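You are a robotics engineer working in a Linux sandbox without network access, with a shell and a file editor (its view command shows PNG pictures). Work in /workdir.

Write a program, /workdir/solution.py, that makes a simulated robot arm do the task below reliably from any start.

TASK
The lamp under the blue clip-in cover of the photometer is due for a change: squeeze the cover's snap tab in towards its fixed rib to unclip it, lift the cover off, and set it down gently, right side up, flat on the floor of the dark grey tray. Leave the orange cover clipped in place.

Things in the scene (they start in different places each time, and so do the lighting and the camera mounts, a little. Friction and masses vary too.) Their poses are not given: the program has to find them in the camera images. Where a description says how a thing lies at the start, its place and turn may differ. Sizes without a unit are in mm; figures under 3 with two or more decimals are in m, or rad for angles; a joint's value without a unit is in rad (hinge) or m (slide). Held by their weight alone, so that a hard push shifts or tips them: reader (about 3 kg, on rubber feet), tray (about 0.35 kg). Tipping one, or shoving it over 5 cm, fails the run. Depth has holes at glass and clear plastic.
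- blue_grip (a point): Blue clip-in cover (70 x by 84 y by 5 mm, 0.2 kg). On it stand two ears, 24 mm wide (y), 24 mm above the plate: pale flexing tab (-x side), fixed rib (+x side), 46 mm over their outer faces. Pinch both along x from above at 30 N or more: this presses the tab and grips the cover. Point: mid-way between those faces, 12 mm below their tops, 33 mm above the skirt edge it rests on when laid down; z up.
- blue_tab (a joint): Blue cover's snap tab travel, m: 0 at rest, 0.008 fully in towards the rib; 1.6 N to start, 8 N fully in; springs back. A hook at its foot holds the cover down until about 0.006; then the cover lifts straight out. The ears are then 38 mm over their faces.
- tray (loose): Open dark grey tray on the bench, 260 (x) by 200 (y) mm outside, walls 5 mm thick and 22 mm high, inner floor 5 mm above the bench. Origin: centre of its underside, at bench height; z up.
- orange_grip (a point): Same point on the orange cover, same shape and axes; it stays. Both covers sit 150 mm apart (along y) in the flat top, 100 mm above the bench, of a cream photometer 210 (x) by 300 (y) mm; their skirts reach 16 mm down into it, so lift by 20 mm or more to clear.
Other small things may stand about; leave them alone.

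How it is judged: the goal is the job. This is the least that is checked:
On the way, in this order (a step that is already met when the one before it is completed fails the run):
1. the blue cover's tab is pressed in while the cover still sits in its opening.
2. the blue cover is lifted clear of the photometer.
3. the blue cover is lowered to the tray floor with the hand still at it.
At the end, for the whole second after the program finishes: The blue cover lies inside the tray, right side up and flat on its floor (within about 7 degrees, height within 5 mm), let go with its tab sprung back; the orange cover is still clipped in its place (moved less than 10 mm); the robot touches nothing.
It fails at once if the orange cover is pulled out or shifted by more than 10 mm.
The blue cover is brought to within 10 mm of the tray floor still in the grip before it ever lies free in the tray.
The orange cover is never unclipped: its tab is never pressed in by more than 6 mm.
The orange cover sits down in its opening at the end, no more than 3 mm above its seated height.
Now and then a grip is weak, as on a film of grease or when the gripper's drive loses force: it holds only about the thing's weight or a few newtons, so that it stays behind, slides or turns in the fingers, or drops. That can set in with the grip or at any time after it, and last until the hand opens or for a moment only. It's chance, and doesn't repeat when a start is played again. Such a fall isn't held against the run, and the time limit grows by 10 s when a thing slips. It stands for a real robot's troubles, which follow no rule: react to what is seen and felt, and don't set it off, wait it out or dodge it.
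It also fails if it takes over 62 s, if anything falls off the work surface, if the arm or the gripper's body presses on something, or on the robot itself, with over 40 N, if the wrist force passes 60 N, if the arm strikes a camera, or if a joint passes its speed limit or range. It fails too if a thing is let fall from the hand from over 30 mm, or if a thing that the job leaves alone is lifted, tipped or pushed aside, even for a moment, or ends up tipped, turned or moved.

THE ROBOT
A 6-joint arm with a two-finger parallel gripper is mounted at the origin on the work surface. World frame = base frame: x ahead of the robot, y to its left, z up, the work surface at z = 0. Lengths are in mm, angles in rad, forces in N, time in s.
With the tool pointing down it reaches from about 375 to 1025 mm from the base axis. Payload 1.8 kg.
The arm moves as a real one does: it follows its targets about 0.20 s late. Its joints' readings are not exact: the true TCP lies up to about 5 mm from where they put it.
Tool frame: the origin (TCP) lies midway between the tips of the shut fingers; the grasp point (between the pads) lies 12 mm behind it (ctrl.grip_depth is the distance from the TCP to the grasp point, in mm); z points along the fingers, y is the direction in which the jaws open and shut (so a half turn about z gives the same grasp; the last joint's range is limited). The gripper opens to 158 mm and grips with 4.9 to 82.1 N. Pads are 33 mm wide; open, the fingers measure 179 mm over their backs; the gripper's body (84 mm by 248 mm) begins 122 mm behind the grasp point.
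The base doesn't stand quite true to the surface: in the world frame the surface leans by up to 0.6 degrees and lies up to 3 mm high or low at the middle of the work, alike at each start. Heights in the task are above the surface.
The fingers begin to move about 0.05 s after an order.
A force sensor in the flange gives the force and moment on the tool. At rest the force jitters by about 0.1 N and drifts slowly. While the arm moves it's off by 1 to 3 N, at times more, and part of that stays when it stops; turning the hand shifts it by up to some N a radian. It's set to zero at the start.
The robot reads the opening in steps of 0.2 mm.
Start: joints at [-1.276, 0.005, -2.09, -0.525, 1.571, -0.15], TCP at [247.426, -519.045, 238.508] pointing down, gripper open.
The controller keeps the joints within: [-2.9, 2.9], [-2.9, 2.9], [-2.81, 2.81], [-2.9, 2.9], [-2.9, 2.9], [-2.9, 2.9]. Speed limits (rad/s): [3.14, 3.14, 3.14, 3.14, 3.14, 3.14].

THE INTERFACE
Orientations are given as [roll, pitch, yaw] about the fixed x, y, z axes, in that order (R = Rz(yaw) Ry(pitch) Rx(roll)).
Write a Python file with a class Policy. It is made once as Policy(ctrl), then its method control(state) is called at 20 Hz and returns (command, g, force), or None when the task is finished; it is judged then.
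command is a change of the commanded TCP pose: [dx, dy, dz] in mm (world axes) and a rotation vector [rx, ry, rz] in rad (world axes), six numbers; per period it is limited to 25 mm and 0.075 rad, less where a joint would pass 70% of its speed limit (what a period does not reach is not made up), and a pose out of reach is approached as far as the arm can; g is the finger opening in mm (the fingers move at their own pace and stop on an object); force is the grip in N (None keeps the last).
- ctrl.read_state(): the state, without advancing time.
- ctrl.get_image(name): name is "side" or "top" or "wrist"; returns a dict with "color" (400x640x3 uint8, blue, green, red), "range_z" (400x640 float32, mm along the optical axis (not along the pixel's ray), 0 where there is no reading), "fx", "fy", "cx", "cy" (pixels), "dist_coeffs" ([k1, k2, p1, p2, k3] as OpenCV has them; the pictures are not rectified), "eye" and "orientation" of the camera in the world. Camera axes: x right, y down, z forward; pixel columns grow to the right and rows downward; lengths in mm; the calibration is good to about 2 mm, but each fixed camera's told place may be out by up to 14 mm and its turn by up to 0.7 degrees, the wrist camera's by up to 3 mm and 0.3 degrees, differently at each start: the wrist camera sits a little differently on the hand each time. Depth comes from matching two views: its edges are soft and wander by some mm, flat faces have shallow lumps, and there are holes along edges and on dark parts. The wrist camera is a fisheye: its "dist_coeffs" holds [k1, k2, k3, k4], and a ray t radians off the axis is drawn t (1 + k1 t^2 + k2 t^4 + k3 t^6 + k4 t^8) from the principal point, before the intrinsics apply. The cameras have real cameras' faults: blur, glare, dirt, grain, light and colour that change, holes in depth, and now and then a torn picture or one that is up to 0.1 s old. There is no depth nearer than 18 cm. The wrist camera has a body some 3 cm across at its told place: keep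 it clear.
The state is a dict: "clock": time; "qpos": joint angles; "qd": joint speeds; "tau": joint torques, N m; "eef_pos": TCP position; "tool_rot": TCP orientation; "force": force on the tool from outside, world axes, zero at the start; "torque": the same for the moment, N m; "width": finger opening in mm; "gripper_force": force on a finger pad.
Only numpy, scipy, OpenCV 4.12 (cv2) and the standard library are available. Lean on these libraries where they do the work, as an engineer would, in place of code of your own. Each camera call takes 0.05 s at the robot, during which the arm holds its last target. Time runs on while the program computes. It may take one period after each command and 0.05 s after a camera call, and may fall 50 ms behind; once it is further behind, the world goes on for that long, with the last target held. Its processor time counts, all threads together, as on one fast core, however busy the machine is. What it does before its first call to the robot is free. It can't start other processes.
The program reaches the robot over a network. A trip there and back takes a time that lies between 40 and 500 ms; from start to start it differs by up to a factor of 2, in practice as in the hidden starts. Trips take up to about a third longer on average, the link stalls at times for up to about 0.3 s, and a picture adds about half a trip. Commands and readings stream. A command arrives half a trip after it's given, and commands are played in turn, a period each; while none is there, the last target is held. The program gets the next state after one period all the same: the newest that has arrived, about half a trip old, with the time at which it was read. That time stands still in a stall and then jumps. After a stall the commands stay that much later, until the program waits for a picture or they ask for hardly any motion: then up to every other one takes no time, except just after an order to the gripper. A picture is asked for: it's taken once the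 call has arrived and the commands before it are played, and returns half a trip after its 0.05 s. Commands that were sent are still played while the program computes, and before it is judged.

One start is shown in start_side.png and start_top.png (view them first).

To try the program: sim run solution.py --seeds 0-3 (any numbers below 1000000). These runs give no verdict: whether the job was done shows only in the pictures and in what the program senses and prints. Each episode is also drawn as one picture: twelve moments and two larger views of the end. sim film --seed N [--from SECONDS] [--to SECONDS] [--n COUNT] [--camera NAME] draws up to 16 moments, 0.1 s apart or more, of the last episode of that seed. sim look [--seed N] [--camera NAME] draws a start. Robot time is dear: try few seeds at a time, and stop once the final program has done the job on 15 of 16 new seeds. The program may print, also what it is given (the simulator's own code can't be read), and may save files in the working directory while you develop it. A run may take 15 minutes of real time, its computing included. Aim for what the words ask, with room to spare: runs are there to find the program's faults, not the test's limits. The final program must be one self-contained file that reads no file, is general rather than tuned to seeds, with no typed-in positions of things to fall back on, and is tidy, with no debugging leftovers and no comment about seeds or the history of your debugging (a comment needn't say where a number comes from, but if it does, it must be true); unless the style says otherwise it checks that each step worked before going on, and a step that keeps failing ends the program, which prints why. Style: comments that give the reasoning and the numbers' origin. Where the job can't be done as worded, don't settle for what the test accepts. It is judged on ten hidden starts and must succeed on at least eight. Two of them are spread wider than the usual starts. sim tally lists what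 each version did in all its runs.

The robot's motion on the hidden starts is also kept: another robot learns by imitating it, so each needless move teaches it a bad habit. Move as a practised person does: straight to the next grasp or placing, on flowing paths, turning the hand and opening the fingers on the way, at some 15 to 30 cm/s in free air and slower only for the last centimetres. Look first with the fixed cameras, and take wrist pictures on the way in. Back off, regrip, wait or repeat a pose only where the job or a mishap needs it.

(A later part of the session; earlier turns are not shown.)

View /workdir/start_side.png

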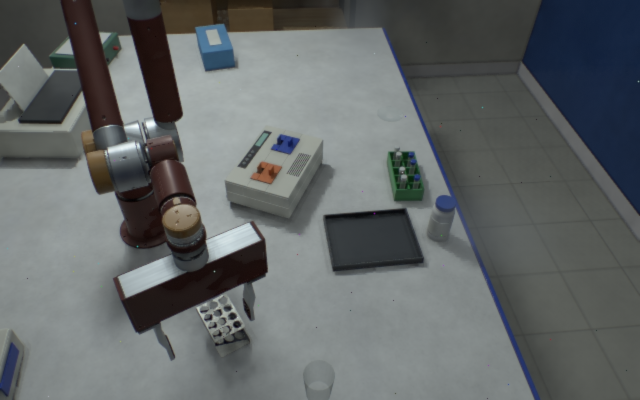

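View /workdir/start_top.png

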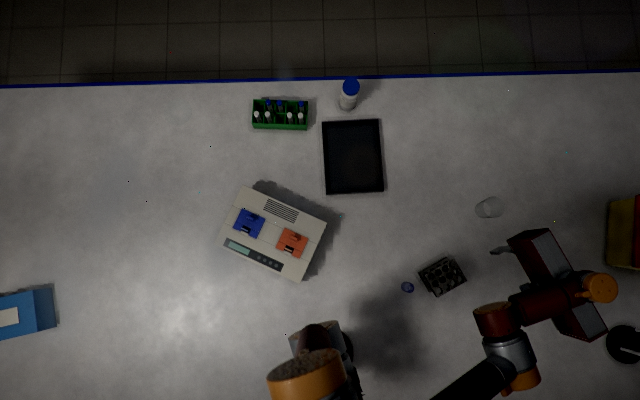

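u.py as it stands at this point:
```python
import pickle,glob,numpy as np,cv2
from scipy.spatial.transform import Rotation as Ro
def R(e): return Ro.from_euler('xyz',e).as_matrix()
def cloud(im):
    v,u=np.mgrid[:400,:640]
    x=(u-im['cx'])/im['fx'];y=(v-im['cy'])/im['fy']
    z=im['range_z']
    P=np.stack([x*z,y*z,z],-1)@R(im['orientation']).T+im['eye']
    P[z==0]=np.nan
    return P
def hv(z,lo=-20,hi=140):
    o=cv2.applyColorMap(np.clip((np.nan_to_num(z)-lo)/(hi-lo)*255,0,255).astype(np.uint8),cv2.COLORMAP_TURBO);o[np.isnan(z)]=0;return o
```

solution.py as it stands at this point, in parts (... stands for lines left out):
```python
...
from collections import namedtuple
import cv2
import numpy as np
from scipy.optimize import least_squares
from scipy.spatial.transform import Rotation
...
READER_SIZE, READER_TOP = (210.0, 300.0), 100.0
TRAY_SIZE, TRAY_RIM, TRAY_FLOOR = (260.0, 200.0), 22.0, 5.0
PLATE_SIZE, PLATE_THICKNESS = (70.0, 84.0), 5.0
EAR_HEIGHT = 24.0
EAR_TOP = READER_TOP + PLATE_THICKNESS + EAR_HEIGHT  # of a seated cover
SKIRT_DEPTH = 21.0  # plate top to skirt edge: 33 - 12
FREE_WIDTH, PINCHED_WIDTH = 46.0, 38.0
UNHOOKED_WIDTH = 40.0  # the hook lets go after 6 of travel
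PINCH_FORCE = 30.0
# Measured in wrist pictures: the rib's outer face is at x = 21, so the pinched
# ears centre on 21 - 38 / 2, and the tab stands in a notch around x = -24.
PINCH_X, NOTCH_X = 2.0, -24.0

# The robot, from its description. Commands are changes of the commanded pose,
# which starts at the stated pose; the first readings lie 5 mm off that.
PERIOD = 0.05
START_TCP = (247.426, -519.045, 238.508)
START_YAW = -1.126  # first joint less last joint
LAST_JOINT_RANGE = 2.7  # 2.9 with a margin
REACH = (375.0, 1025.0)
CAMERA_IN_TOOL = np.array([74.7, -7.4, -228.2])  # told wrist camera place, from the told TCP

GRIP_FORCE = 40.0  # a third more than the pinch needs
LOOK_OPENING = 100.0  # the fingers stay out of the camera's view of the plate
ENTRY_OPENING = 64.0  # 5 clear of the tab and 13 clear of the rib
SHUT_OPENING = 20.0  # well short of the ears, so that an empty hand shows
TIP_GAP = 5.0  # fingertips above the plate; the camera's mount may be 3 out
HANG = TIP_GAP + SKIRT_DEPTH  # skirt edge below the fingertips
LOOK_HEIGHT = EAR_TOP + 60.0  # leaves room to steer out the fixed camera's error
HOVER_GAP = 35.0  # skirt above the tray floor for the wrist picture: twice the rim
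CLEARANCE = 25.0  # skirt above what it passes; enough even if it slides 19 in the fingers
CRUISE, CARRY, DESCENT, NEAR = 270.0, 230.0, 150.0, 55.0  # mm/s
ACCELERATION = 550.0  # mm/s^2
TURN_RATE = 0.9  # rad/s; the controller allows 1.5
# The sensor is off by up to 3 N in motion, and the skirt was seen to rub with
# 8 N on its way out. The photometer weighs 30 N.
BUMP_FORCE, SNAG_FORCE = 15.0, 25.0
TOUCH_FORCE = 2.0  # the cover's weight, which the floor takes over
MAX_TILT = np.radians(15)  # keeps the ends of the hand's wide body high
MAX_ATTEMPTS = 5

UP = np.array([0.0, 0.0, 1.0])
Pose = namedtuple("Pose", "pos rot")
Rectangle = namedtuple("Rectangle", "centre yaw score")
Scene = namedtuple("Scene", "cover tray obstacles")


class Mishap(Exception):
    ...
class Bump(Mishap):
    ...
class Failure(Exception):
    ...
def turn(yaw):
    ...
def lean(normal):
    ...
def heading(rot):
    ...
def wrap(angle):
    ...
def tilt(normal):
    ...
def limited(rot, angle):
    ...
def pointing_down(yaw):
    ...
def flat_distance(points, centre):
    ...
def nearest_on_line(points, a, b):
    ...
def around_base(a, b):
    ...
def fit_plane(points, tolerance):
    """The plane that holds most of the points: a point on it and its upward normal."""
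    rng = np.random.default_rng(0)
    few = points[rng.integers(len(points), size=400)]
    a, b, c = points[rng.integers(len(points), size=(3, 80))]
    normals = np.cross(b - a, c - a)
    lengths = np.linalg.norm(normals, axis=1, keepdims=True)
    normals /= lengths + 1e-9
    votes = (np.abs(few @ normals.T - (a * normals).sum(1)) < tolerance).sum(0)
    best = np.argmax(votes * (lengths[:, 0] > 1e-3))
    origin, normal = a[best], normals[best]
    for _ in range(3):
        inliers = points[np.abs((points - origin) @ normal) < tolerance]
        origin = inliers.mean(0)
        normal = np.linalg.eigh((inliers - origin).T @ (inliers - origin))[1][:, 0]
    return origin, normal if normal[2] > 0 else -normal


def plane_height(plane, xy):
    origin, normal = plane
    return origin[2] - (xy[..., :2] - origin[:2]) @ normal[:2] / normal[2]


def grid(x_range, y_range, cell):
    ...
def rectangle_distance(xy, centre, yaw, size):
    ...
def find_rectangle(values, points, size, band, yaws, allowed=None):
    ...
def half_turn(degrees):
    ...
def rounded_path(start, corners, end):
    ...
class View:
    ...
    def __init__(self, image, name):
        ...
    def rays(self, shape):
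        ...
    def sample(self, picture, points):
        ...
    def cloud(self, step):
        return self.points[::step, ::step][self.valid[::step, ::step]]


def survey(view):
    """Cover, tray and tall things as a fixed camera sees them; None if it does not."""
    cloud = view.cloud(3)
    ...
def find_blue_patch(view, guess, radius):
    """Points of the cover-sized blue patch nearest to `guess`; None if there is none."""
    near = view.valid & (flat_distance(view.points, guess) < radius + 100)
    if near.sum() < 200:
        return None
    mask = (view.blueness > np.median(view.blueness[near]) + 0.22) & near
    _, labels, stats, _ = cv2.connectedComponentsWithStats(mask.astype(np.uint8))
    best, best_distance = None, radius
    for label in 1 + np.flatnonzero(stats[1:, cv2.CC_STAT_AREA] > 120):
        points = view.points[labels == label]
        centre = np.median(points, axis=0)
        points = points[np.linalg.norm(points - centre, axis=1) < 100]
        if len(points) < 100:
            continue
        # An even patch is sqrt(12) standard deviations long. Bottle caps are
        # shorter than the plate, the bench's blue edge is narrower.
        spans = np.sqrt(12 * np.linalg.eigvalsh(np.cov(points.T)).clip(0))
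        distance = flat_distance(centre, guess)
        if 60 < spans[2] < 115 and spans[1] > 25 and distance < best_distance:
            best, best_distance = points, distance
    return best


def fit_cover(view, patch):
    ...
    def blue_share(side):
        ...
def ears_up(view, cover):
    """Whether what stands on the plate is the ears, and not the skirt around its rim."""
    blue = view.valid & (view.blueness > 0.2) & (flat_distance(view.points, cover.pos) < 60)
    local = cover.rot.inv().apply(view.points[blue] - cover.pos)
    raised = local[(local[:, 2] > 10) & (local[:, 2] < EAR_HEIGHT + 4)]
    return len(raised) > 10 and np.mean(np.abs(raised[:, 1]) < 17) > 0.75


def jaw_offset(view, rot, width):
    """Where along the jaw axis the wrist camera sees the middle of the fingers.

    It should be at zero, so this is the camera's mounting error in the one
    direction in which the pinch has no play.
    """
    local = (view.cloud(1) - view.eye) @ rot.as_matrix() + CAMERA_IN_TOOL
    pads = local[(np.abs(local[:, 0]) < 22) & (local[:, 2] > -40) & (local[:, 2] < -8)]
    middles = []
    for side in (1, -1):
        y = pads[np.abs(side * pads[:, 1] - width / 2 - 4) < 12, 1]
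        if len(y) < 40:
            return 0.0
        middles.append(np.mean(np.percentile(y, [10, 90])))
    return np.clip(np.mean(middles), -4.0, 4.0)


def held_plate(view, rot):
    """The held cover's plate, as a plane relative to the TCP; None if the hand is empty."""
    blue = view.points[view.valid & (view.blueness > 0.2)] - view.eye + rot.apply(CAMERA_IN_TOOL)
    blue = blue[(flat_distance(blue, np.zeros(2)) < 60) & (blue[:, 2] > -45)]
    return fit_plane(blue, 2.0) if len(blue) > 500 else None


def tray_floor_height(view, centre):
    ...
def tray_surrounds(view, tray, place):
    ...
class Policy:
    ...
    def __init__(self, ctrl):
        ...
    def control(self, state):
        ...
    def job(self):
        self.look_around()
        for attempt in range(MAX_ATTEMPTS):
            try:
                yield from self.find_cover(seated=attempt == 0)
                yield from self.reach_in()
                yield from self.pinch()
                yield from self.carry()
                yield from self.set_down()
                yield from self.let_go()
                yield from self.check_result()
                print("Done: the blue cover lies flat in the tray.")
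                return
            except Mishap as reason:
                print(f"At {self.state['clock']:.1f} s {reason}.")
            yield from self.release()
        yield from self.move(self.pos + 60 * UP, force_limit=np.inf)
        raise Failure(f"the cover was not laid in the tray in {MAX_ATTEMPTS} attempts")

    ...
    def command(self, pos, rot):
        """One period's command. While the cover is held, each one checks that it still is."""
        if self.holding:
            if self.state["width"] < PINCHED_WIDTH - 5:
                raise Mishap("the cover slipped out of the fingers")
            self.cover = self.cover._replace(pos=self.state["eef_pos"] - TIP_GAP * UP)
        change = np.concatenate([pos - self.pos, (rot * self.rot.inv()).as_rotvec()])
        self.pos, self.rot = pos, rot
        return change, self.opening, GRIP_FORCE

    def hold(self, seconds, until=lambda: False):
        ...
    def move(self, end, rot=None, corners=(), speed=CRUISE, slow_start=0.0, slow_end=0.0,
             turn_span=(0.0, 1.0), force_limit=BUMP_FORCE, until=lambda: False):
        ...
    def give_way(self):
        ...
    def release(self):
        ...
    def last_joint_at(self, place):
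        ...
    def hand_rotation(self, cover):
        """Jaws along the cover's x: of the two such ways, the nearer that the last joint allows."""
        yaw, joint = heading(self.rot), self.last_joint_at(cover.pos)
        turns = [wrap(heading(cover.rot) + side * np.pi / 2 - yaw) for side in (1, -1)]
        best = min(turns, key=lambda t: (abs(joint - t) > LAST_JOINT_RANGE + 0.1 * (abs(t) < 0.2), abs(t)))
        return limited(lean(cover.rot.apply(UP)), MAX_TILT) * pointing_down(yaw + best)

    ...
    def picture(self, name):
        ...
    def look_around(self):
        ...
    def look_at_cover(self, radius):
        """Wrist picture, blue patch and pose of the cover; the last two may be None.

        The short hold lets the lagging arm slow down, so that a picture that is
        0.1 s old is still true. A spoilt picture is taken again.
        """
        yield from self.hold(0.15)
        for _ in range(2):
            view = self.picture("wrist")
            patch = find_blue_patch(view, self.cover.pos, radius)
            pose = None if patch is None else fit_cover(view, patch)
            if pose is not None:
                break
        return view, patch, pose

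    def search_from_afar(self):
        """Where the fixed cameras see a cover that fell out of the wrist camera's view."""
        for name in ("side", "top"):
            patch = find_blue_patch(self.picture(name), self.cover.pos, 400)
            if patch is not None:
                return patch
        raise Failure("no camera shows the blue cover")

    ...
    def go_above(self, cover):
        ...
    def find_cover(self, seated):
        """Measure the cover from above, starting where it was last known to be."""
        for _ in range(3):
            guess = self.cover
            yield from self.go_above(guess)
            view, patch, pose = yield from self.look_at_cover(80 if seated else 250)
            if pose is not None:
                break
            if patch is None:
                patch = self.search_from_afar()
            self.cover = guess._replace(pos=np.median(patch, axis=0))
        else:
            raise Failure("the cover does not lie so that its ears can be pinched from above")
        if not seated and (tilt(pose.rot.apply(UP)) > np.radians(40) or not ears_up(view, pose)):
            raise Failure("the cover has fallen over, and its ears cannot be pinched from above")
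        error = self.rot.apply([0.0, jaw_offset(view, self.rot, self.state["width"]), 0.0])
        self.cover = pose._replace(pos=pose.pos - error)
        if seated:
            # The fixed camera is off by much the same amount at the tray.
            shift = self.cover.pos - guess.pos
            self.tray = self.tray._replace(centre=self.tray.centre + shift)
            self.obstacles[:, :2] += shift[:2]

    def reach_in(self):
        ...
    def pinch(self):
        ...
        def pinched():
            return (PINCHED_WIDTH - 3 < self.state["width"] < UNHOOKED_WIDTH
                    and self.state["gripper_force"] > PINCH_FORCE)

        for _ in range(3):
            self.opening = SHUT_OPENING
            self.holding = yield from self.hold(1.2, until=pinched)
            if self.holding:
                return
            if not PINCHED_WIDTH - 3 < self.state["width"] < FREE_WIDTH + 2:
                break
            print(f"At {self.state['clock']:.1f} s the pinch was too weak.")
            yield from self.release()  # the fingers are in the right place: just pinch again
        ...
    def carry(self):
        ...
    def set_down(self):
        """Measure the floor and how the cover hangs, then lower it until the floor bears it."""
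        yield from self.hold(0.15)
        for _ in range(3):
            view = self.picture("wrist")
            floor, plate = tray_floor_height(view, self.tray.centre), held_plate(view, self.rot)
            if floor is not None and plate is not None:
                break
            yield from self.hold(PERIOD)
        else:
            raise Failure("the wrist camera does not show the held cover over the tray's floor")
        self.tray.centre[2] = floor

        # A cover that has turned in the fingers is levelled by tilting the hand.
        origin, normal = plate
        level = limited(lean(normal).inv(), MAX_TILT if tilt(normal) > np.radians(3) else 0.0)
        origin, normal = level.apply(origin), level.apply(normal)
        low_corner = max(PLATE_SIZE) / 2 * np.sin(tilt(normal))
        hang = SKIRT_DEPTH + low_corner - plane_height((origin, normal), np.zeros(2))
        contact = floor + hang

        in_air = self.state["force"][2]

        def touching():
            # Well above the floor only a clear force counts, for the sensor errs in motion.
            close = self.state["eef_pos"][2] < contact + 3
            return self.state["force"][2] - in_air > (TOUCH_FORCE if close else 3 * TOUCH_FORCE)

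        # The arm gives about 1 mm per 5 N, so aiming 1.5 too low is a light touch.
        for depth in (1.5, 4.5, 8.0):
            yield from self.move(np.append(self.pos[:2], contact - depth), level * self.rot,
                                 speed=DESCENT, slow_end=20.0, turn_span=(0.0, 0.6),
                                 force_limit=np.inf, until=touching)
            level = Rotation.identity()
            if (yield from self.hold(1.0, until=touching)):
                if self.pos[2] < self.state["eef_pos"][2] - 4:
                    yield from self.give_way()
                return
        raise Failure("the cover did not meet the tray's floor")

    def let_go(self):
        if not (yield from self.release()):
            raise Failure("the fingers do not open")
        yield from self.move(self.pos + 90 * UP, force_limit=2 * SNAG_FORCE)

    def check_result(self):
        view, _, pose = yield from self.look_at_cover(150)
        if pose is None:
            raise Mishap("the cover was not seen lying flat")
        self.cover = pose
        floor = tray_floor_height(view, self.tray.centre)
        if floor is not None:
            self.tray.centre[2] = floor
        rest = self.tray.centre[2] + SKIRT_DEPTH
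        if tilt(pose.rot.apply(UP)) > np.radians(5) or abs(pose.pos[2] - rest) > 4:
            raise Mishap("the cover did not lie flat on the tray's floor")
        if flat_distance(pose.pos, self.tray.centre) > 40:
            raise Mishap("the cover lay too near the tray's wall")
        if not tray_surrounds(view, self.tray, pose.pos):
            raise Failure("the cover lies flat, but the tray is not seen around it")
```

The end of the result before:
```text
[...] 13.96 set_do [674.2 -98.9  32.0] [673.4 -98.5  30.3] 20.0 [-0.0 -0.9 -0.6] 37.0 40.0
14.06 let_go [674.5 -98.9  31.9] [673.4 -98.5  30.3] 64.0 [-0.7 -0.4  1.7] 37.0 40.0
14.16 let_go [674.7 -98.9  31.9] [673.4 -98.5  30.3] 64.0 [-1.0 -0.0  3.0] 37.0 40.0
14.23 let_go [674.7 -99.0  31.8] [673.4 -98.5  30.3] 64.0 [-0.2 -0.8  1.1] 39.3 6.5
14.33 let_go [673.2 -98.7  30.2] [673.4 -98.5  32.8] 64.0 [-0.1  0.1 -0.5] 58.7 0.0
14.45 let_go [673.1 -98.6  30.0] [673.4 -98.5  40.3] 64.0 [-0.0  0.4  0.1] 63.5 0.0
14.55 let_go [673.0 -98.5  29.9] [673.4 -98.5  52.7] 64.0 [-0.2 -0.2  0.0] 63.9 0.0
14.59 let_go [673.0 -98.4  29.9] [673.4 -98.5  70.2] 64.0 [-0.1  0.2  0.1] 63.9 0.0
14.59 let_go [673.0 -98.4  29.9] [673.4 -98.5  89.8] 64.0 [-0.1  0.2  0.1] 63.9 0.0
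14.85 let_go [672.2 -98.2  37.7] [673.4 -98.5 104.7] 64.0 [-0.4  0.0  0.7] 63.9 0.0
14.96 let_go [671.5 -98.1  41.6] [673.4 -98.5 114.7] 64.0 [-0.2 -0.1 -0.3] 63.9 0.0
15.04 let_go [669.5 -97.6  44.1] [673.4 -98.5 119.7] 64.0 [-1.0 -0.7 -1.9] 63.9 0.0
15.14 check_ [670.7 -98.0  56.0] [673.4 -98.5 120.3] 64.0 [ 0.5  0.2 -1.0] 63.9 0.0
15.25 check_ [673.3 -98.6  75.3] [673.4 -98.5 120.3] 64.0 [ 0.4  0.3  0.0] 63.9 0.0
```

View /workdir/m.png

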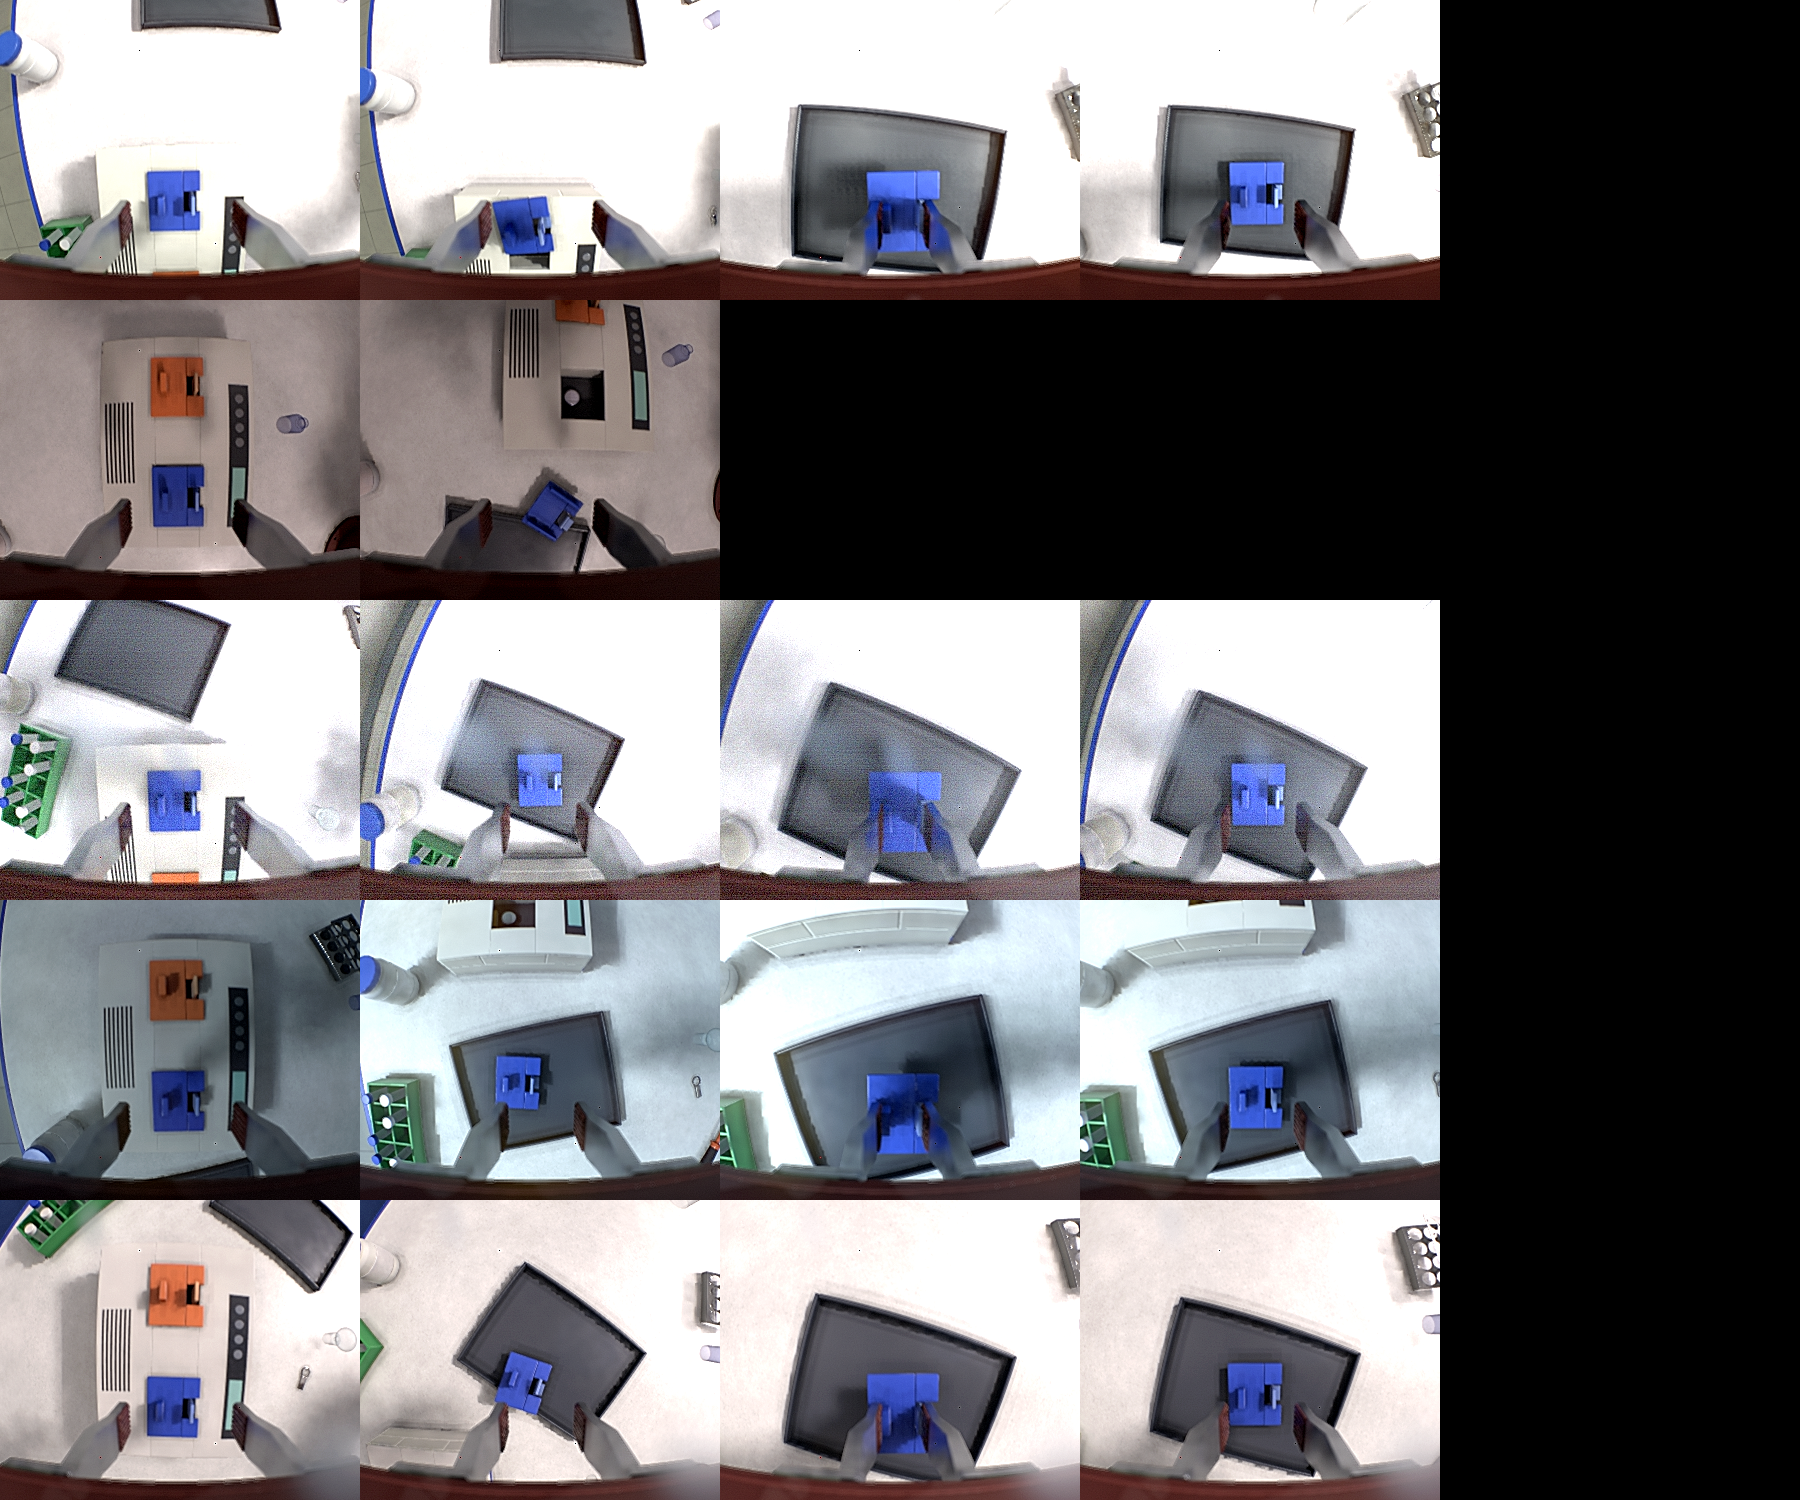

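```bash
cd /workdir; cat > t2.py <<'E'
import pickle,glob,sys
import solution as S
from solution import *
np.set_printoptions(precision=1,suppress=True,linewidth=200)
o=S.find_rectangle;last=[]
def fr(*a,**k):
    r=o(*a,**k);last.append(r);return r
S.find_rectangle=fr
ols=S.least_squares;fits=[]
def ls(*a,**k):
    r=ols(*a,**k);fits.append((int((abs(r.fun)<1.5).sum()),round(float(r.x[3]),1)));return r
S.least_squares=ls
for f in sorted(glob.glob('d/r_*'))[int(sys.argv[1]):]:
    log,ims=pickle.load(open(f,'rb'));last.clear()
    sc=survey(View(ims[0][1],'top'));print(f,'scores %.2f %.2f'%(last[0].score,last[1].score),'maxobs %.0f'%sc.obstacles[:,2].max(),len(ims))
    for n,im,st,p in ims[1:]:
        if n!='wrist':continue
        v=View(im,n);rot=Rotation.from_euler('xyz',st['tool_rot']);fits.clear();last.clear()
        if st['width']<40:
            pl=held_plate(v,rot);print('   held',pl[0],'%.1f'%np.degrees(tilt(pl[1])),'floor %.1f'%tray_floor_height(v,np.r_[p[:2],4]),'tcp lag',v.eye-rot.apply(CAMERA_IN_TOOL)-p);continue
        pa=find_blue_patch(v,p,150);c=fit_cover(v,pa)
        near=v.valid&(flat_distance(v.points,p)<180)
        b=v.sample(v.blueness,pa[None,::5])
        print('   ',c.pos,'tilt %.1f'%np.degrees(tilt(c.rot.apply(UP))),'yaw %.2f'%heading(c.rot),fits,'rough %.2f'%last[0].score,'blue %.2f bg %.2f'%(np.median(b),np.median(v.blueness[near])),'jaw %.1f'%jaw_offset(v,rot,st['width']),ears_up(v,c),'lag',v.eye-rot.apply(CAMERA_IN_TOOL)-p,end=' ')
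        if p[2]<150:
            print(tray_surrounds(v,sc.tray,c.pos),'%.2f'%last[-1].score,last[-1].centre-c.pos,end='')
        print()
    W=[l for l in log if l[3]=='carry'];z0=W[0][0]['eef_pos']
    d=[(np.linalg.norm((l[0]['eef_pos']-z0)[:2])) for l in W if 0<l[0]['eef_pos'][2]-z0[2]<20][:12]
    print('    lateral in lift',np.array(d).max() if d else None,'maxF',max(np.linalg.norm(l[0]['force']) for l in log).round(1), 'minr %.0f'%min(np.hypot(*l[1][:2]) for l in log),'q6 %.2f'%max(l[0]['qpos'][5] for l in log))
E
OMP_NUM_THREADS=1 python3 t2.py 0
```

```text
d/r_214704660.pkl scores 0.84 1.92 maxobs 185 4
    [508.7 130.1 103.2] tilt 0.4 yaw 0.09 [(592, -0.2)] rough 0.87 blue 0.48 bg -0.06 jaw 1.7 True lag [-2.8 -3.5  4.2] 
   held [ -0.9 -11.6  -5.5] 0.8 floor 1.3 tcp lag [0.7 1.  5.7]
    [ 622.4 -137.4   22.4] tilt 0.5 yaw 0.08 [(616, 0.5)] rough 0.84 blue 0.53 bg 0.02 jaw 0.9 True lag [-1.   0.4 -6.4] True 0.63 [ 3.6 -0.6 -0.4]
    lateral in lift 1.7581301317078857 maxF 6.8 minr 432 q6 1.57
d/r_214704663.pkl scores 0.83 1.46 maxobs 147 4
    [ 411.7 -258.1  102.1] tilt 0.5 yaw 0.17 [(622, -1.0)] rough 0.76 blue 0.89 bg -0.01 jaw -0.6 True lag [-0.8 -4.1  5.4] 
   held [  3.5 -11.9  -5.9] 1.2 floor 4.9 tcp lag [-0.8 -3.7  4.9]
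    [603.4 247.7  26.1] tilt 0.5 yaw 0.17 [(612, 0.9)] rough 0.78 blue 0.77 bg 0.02 jaw -1.6 True lag [-0.8  0.2 -6.3] True 0.96 [-1.4 -1.7 -4.1]
    lateral in lift 2.6967442401943416 maxF 10.5 minr 467 q6 1.65
d/r_214970339.pkl scores 0.81 1.56 maxobs 147 4
    [673.  118.3 101.1] tilt 0.6 yaw -0.15 [(624, -0.6)] rough 0.81 blue 0.70 bg -0.06 jaw 0.6 True lag [-2.2 -1.3  0.8] 
   held [ -2.8 -13.   -5.3] 0.6 floor -2.3 tcp lag [ 0.  -0.2  7. ]
    [ 534.8 -254.5   19. ] tilt 0.5 yaw -0.14 [(633, 0.9)] rough 0.84 blue 0.68 bg 0.02 jaw 0.9 True lag [-1.2  0.8 -5. ] True 1.00 [ 5.2 -7.5  3. ]
    lateral in lift 2.696081481175552 maxF 8.1 minr 494 q6 1.79
d/r_214970461.pkl scores 0.82 0.96 maxobs 145 4
    [542.7 -62.9 104.3] tilt 0.6 yaw -0.04 [(577, -0.6)] rough 0.84 blue 0.73 bg -0.06 jaw 0.6 True lag [-3.1 -1.9  2.4] 
   held [ -1.5 -11.4  -5.5] 0.9 floor 5.2 tcp lag [1.4 1.  8.8]
    [559.7 214.5  26.5] tilt 0.5 yaw -0.04 [(598, 1.2)] rough 0.84 blue 0.70 bg 0.06 jaw 0.5 True lag [-1.  -0.1 -4.8] True 1.07 [ 0.3 -2.5 -4.5]
    lateral in lift 2.489516889949109 maxF 8.3 minr 496 q6 1.84
d/r_214970512.pkl scores 0.84 1.98 maxobs 152 4
    [544.9 122.3 106.4] tilt 0.7 yaw 0.33 [(614, -1.0)] rough 0.76 blue 0.67 bg 0.01 jaw 1.9 True lag [-3.2 -4.   3.4] 
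   held [  3.1 -12.3  -5.9] 0.8 floor 4.8 tcp lag [-0.2 -0.1  4.2]
    [675.2 -98.5  26. ] tilt 0.7 yaw 0.32 [(633, 0.3)] rough 0.79 blue 0.63 bg 0.07 jaw 2.3 True lag [-0.3 -0.2 -5.1] True 0.70 [ 2.8  0.5 -4. ]
    lateral in lift 2.874546959932779 maxF 6.6 minr 444 q6 1.31
d/r_214970520.pkl scores 0.85 1.31 maxobs 147 4
    [ 406.3 -165.2  102. ] tilt 0.6 yaw -0.02 [(570, -0.5)] rough 0.81 blue 0.78 bg -0.14 jaw 2.1 True lag [-0.2 -3.1  4.3] 
   held [ -1.5 -12.3  -5.9] 0.7 floor 3.2 tcp lag [ 0.8 -4.   5.5]
    [531.3 118.9  24.5] tilt 0.4 yaw -0.02 [(561, 0.7)] rough 0.83 blue 0.73 bg -0.03 jaw -0.0 True lag [-2.   0.1 -6.3] True 1.03 [-9.3  1.1 -2.5]
    lateral in lift 301.07596300075005 maxF 9.0 minr 438 q6 1.65
d/r_214983264.pkl scores 0.85 1.39 maxobs 146 4
    [ 602.3 -122.7  104.3] tilt 0.6 yaw -0.08 [(593, -0.8)] rough 0.81 blue 0.73 bg 0.03 jaw -0.3 True lag [-4.9 -2.5  3.6] 
   held [ -0.9 -12.5  -5.7] 0.9 floor 5.2 tcp lag [1.1 1.1 7.1]
    [590.7 149.7  26.4] tilt 0.5 yaw -0.08 [(578, 0.8)] rough 0.80 blue 0.77 bg 0.12 jaw 0.2 True lag [-1.1  0.4 -4.8] True 0.85 [ 1.3 -5.7 -4.4]
    lateral in lift 2.615745496540458 maxF 6.6 minr 533 q6 1.76
d/r_214986125.pkl scores 0.83 1.84 maxobs 182 4
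    [457.3 338.3 107. ] tilt 0.3 yaw 0.56 [(721, -0.8)] rough 0.82 blue 0.79 bg -0.08 jaw -0.1 True lag [-2.5 -5.3  3. ] 
   held [  6.4 -10.6  -5.9] 1.0 floor 4.0 tcp lag [3.5 3.5 8.2]
    [462.2 -83.   25.2] tilt 0.5 yaw 0.57 [(717, 0.7)] rough 0.82 blue 0.81 bg 0.07 jaw 0.3 True lag [-2.6  0.9 -6.1] True 1.02 [ 7.8 -1.  -3.2]
    lateral in lift 2.2690055479843707 maxF 9.7 minr 418 q6 1.49
d/r_215020646.pkl scores 0.82 0.96 maxobs 145 4
    [542.6 -63.  104.3] tilt 0.6 yaw -0.04 [(587, -0.5)] rough 0.83 blue 0.73 bg -0.06 jaw 0.7 True lag [-3.1 -1.9  2.5] 
   held [ -0.9 -13.4  -7.2] 1.4 floor 5.2 tcp lag [1.7 1.4 9.3]
    [559.4 213.3  26.5] tilt 0.5 yaw -0.04 [(581, 1.1)] rough 0.83 blue 0.66 bg 0.06 jaw 0.7 True lag [-1.  -0.2 -4.9] True 0.99 [ 0.6 -1.3 -4.5]
    lateral in lift 3.4597203203689393 maxF 9.7 minr 496 q6 1.84
d/r_215036944.pkl scores 0.81 1.56 maxobs 147 5
    [673.  118.3 101.1] tilt 0.6 yaw -0.15 [(627, -0.6)] rough 0.81 blue 0.71 bg -0.06 jaw 0.9 True lag [-4.2 -3.4  3.2] 
    [673.7  81.8 113.3] tilt 12.8 yaw -0.01 [(464, 0.0)] rough 0.86 blue 0.76 bg -0.06 jaw 1.3 True lag [-1.1 -3.  -0.3] 
   held [  0.1 -13.2  -5.2] 0.9 floor -2.2 tcp lag [-0.9 -3.   7.4]
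    [ 535.4 -254.7   19. ] tilt 0.7 yaw 0.02 [(594, 0.9)] rough 0.82 blue 0.67 bg 0.02 jaw 1.3 True lag [-0.9  1.3 -7. ] True 1.00 [ 4.6 -7.3  3. ]
    lateral in lift 33.75477147765673 maxF 8.0 minr 494 q6 1.79
d/r_215059611.pkl scores 0.85 1.31 maxobs 147 3
    [ 406.4 -165.2  102. ] tilt 0.5 yaw -0.02 [(572, -0.6)] rough 0.81 blue 0.77 bg -0.14 jaw 2.2 True lag [-0.2 -3.1  4.5] 
    [445.   18.5  27.2] tilt 0.4 yaw -0.62 [(690, 0.2)] rough 0.86 blue 0.70 bg -0.11 jaw 1.9 False lag [3.2 3.9 0.6] 
    lateral in lift 2.507568456781366 maxF 7.2 minr 438 q6 1.53
d/r_215073241.pkl scores 0.84 1.98 maxobs 152 5
    [544.9 122.3 106.5] tilt 0.5 yaw 0.33 [(619, -1.0)] rough 0.77 blue 0.67 bg 0.01 jaw 1.5 True lag [-3.6 -4.1  3.3] 
    [654.5 -75.3  26. ] tilt 0.8 yaw 0.35 [(641, 0.8)] rough 0.84 blue 0.57 bg 0.07 jaw 3.1 True lag [ 3.5 -4.4 -1.6] 
   held [  1.7 -13.5  -5.9] 0.4 floor 4.8 tcp lag [0.2 1.8 4.7]
    [675.7 -99.1  26. ] tilt 0.9 yaw 0.35 [(626, 0.3)] rough 0.82 blue 0.63 bg 0.07 jaw 1.7 True lag [ 0.3 -0.1 -4.9] True 0.70 [ 2.3  1.1 -4. ]
    lateral in lift 2.816520949876061 maxF 6.1 minr 444 q6 1.31
d/r_215095049.pkl scores 0.85 1.39 maxobs 146 5
    [ 602.2 -122.7  104.3] tilt 0.5 yaw -0.08 [(597, -0.8)] rough 0.83 blue 0.82 bg 0.03 jaw -0.6 True lag [-5.2 -2.5  3.6] 
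    [621.3 137.5  26.7] tilt 0.7 yaw -0.13 [(542, 1.1)] rough 0.81 blue 0.75 bg 0.09 jaw 0.4 True lag [-1.8  3.6 -4.6] 
   held [ -6.4 -14.   -6.5] 0.2 floor 5.1 tcp lag [3.9 2.1 3.3]
    [591.4 150.3  26.5] tilt 0.6 yaw -0.13 [(599, 0.8)] rough 0.82 blue 0.78 bg 0.12 jaw -0.1 True lag [-1.3 -0.2 -6.9] True 0.86 [ 0.6 -6.3 -4.5]
    lateral in lift 2.444543600791285 maxF 7.8 minr 533 q6 1.81
d/r_215117059.pkl scores 0.83 1.84 maxobs 182 5
    [457.3 338.3 107. ] tilt 0.3 yaw 0.56 [(720, -0.8)] rough 0.81 blue 0.78 bg -0.08 jaw -0.1 True lag [-2.4 -5.3  3. ] 
    [486.3 -19.2  34. ] tilt 15.5 yaw 0.24 [(534, 0.6)] rough 0.82 blue 0.71 bg 0.06 jaw 0.2 True lag [-0.3 -0.8 -0.9] 
   held [  5.6 -21.8 -10.3] 1.2 floor 3.9 tcp lag [-0.3 10.4 10. ]
    [463.2 -83.8  25.2] tilt 0.6 yaw 0.26 [(632, 0.6)] rough 0.82 blue 0.78 bg 0.06 jaw 0.1 True lag [-2.8  1.2 -8.2] True 1.02 [ 6.8 -0.2 -3.2]
    lateral in lift 2.6363601167196413 maxF 8.1 minr 418 q6 1.49
```

```bash
cd /workdir; python3 - <<'E'
from u import *
for f in sorted(glob.glob('d/cap*'))[:2]:
    d=pickle.load(open(f,'rb'));Rt=R(d['st']['tool_rot']);print(Rt.T@(d['wrist']['eye']-d['st']['eef_pos']),Ro.from_matrix(Rt.T@R(d['wrist']['orientation'])).as_euler('xyz'))
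for f in sorted(glob.glob('d/ex*')):
    log,ims=pickle.load(open(f,'rb'))
    for n,im,st in ims[2:4]:
        Rt=R(st['tool_rot']);print(Rt.T@(im['eye']-st['eef_pos']),Ro.from_matrix(Rt.T@R(im['orientation'])).as_euler('xyz'))
E
```

```text
[  74.6616151    -7.42440543 -228.21730091] [-2.18420410e-01  2.90883759e-04  1.57136065e+00]
[  74.66396719   -7.41515693 -228.21201008] [-2.18420889e-01  2.86945464e-04  1.57136817e+00]
[  74.62375295   -7.467874   -228.07960042] [-2.18582022e-01  2.33454978e-04  1.57134608e+00]
[  74.60738093   -7.52502359 -228.30746129] [-2.18533592e-01 -1.21746069e-05  1.57131423e+00]
[  74.61191766   -7.46611337 -228.09820691] [-2.18568187e-01  1.99242995e-04  1.57134092e+00]
[  74.6214818    -7.51000997 -228.3352613 ] [-2.18386165e-01  2.73310667e-05  1.57129257e+00]
[  74.64511091   -7.45860387 -228.0914674 ] [-2.18565908e-01  2.04747835e-04  1.57139303e+00]
[  74.60055403   -7.53043913 -228.33321439] [-2.18571279e-01 -7.20011016e-05  1.57129969e+00]
```

```bash
cd /workdir; python3 - <<'E'
s=open('solution.py').read()
def rep(a,b):
    global s
    assert s.count(a)==1,(s.count(a),a)
    s=s.replace(a,b)
rep('''CAMERA_IN_TOOL = np.array([74.7, -7.4, -228.2])  # told wrist camera place, from the told TCP
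''','''# The wrist camera's told pose in the tool frame, read off with the arm at rest. It
# gives the hand's pose at the moment of a picture, which the late state does not.
CAMERA_PLACE = np.array([74.6, -7.5, -228.2])
CAMERA_TURN = Rotation.from_euler("xyz", [-0.2185, 0.0001, 1.5713]).as_matrix()
''')
rep('''HOVER_GAP = 35.0  # skirt above the tray floor for the wrist picture: twice the rim
''','''# Skirt above the tray floor for the wrist picture. The fingers overlap the ears by
# 19, so a cover that slips from here on stays between them and is not pressed upon.
HOVER_GAP = 19.0
''')
rep('''        return self.points[::step, ::step][self.valid[::step, ::step]]
''','''        return self.points[::step, ::step][self.valid[::step, ::step]]

    def in_tool(self, points):
        """World points of a wrist picture, in the tool frame."""
        return (points - self.eye) @ (self.R @ CAMERA_TURN.T) + CAMERA_PLACE
''')
rep('def jaw_offset(view, rot, width)','def jaw_offset(view, width)')
rep('(view.cloud(1) - view.eye) @ rot.as_matrix() + CAMERA_IN_TOOL','view.in_tool(view.cloud(1))')
rep('''    for side in (1, -1):
        y = pads''','''    for side in (1, -1):  # a finger is about 10 thick
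        y = pads''')
rep('jaw_offset(view, self.rot, self.state','jaw_offset(view, self.state')
rep('''    """The held cover's plate, as a plane relative to the TCP; None if the hand is empty."""
    blue = view.points[view.valid & (view.blueness > 0.2)] - view.eye + rot.apply(CAMERA_IN_TOOL)
    blue = blue[(flat_distance(blue, np.zeros(2)) < 60) & (blue[:, 2] > -45)]
''','''    """The held plate as a plane relative to the TCP, for a hand at `rot`; None if not seen."""
    blue = view.in_tool(view.points[view.valid & (view.blueness > BLUE)]) @ rot.as_matrix().T
    blue = blue[(flat_distance(blue, np.zeros(2)) < 60) & (blue[:, 2] > -TIP_GAP - EAR_HEIGHT - 5)]
''')
rep('view.valid & (view.blueness > 0.2) & (flat','view.valid & (view.blueness > BLUE) & (flat')
rep('[near]) + 0.22)','[near]) + BLUE)')
rep('MAX_ATTEMPTS = 5\n','BLUE = 0.22  # in wrist pictures the plate measured 0.5 to 0.9, grey things under 0.15\nMAX_ATTEMPTS = 5\n')
rep('''            yield from self.release()
        yield from self.move(self.pos + 60''','''            if self.state["width"] > EMPTY_WIDTH:
                yield from self.release()  # or the cover would come along
            self.holding, self.opening = False, ENTRY_OPENING
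        yield from self.move(self.pos + 60''')
rep('self.state["width"] < PINCHED_WIDTH - 5','self.state["width"] < EMPTY_WIDTH')
rep('PINCH_FORCE = 30.0\n','EMPTY_WIDTH = PINCHED_WIDTH - 4  # the pads give by about 1\nPINCH_FORCE = 30.0\n')
rep('''            return (PINCHED_WIDTH - 3 < self.state["width"] < UNHOOKED_WIDTH''','''            return (EMPTY_WIDTH < self.state["width"] < UNHOOKED_WIDTH''')
rep('if not PINCHED_WIDTH - 3 < self','if not EMPTY_WIDTH < self')
rep('''        best = min(turns, key=lambda t: (abs(joint - t) > LAST_JOINT_RANGE + 0.1 * (abs(t) < 0.2), abs(t)))
''','''        best, other = sorted(turns, key=abs)
        # A small correction may use half of the margin, to spare a half turn of the hand.
        if abs(joint - best) > LAST_JOINT_RANGE + (0.1 if abs(best) < 0.2 else 0.0):
            best = other
''')
rep('''        for _ in range(3):
            view = self.picture("wrist")
            floor, plate = tray_floor_height(view, self.tray.centre), held_plate(view, self.rot)
            if floor is not None and plate is not None:
                break
            yield from self.hold(PERIOD)
        else:
            raise Failure("the wrist camera does not show the held cover over the tray's floor")
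        self.tray.centre[2] = floor

        # A cover that has turned in the fingers is levelled by tilting the hand.
        origin, normal = plate
''','''        view = self.picture("wrist")
        # If the picture is spoilt, what was measured at the photometer has to do:
        # it is good to about 5, and the sense of touch makes up for that.
        self.measure_floor(view)
        origin, normal = held_plate(view, self.rot) or (-TIP_GAP * UP, UP)

        # A cover that has turned in the fingers is levelled by tilting the hand.
''')
rep('contact = floor + hang','contact = self.tray.centre[2] + hang')
rep('''                                 speed=DESCENT, slow_end=20.0, turn_span=(0.0, 0.6),
                                 force_limit=np.inf, until=touching)''','''                                 speed=NEAR, turn_span=(0.0, 0.6), force_limit=np.inf,
                                 until=touching)''')
rep('''        floor = tray_floor_height(view, self.tray.centre)
        if floor is not None:
            self.tray.centre[2] = floor
        rest''','''        self.measure_floor(view)
        rest''')
rep('''    def search_from_afar''','''    def measure_floor(self, view):
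        height = tray_floor_height(view, self.tray.centre)
        if height is not None:
            self.tray.centre[2] = height

    def search_from_afar''')
rep('''    def check_result(self):
''','''    def check_result(self):
        """The job allows 7 degrees and 5 mm; a little less is asked here."""
''')
rep('''        yield from self.move(self.pos + 90 * UP''','''        # High enough for the wrist camera to see the whole plate between the fingers.
        yield from self.move(self.pos + 90 * UP''')
open('solution.py','w').write(s)
E
sed -i 's/jaw_offset(v,rot,/jaw_offset(v,/' t2.py; OMP_NUM_THREADS=1 python3 t2.py 0 | grep -o -E "^d/r_[0-9]*|jaw [-0-9.]*|held.*floor" | tr '\n' ' ' | sed 's#d/r#\nd/r#g'; echo
cat solution.py devtail.py > dev.py; sim run dev.py --seeds 10-17 | grep -v drawn
```

```text

d/r_214704660 
seed 10: ran (13.37 s, 0.14 s of it while the program computed)
  peaks (forces smoothed over 0.04 s; joint_speed as a share of its limit): {'wrist_N': 5.95, 'joint_speed': 0.3}
  printed:
    Done: the blue cover lies flat in the tray.
    log 215277771 cpu [0.35, 0.16, 0.08]
seed 11: ran (12.13 s, 0.17 s of it while the program computed)
  peaks (forces smoothed over 0.04 s; joint_speed as a share of its limit): {'wrist_N': 7.26, 'joint_speed': 0.34}
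  printed:
    Done: the blue cover lies flat in the tray.
    log 215277701 cpu [0.37, 0.13, 0.03, 0.1]
seed 12: ran (12.51 s, 0.15 s of it while the program computed)
  peaks (forces smoothed over 0.04 s; joint_speed as a share of its limit): {'wrist_N': 6.94, 'joint_speed': 0.35}
  printed:
    Done: the blue cover lies flat in the tray.
    log 215277939 cpu [0.37, 0.14, 0.03, 0.09]
seed 13: ran (12.24 s, 0.16 s of it while the program computed)
  peaks (forces smoothed over 0.04 s; joint_speed as a share of its limit): {'wrist_N': 6.08, 'joint_speed': 0.29}
  printed:
    Done: the blue cover lies flat in the tray.
    log 215277791 cpu [0.37, 0.13, 0.04, 0.11]
seed 14: ran (12.66 s, 0.15 s of it while the program computed)
  peaks (forces smoothed over 0.04 s; joint_speed as a share of its limit): {'wrist_N': 7.16, 'joint_speed': 0.2}
  printed:
    Done: the blue cover lies flat in the tray.
    log 215295304 cpu [0.36, 0.13, 0.1]
seed 15: ran (13.57 s, 0.12 s of it while the program computed)
  peaks (forces smoothed over 0.04 s; joint_speed as a share of its limit): {'wrist_N': 6.47, 'joint_speed': 0.38}
  printed:
    Done: the blue cover lies flat in the tray.
    log 215295834 cpu [0.38, 0.13, 0.1]
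seed 16: ran (12.73 s, 0.13 s of it while the program computed)
  peaks (forces smoothed over 0.04 s; joint_speed as a share of its limit): {'wrist_N': 6.51, 'joint_speed': 0.21}
  printed:
    Done: the blue cover lies flat in the tray.
    log 215296124 cpu [0.35, 0.14, 0.03, 0.1]
seed 17: ran (14.6 s, 0.12 s of it while the program computed)
  peaks (forces smoothed over 0.04 s; joint_speed as a share of its limit): {'wrist_N': 6.4, 'joint_speed': 0.28}
  printed:
    Done: the blue cover lies flat in the tray.
    log 215296138 cpu [0.33, 0.12, 0.09]
8 run
Traceback (most recent call last):
  File "/workdir/t2.py", line 24, in <module>
    print('   ',c.pos,'tilt %.1f'%np.degrees(tilt(c.rot.apply(UP))),'yaw %.2f'%heading(c.rot),fits,'rough %.2f'%last[0].score,'blue %.2f bg %.2f'%(np.median(b),np.median(v.blueness[near])),'jaw %.1f'%jaw_offset(v,st['width']),ears_up(v,c),'lag',v.eye-rot.apply(CAMERA_IN_TOOL)-p,end=' ')
                                                                                                                                                                                                                                                                     ^^^^^^^^^^^^^^
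NameError: name 'CAMERA_IN_TOOL' is not defined
```

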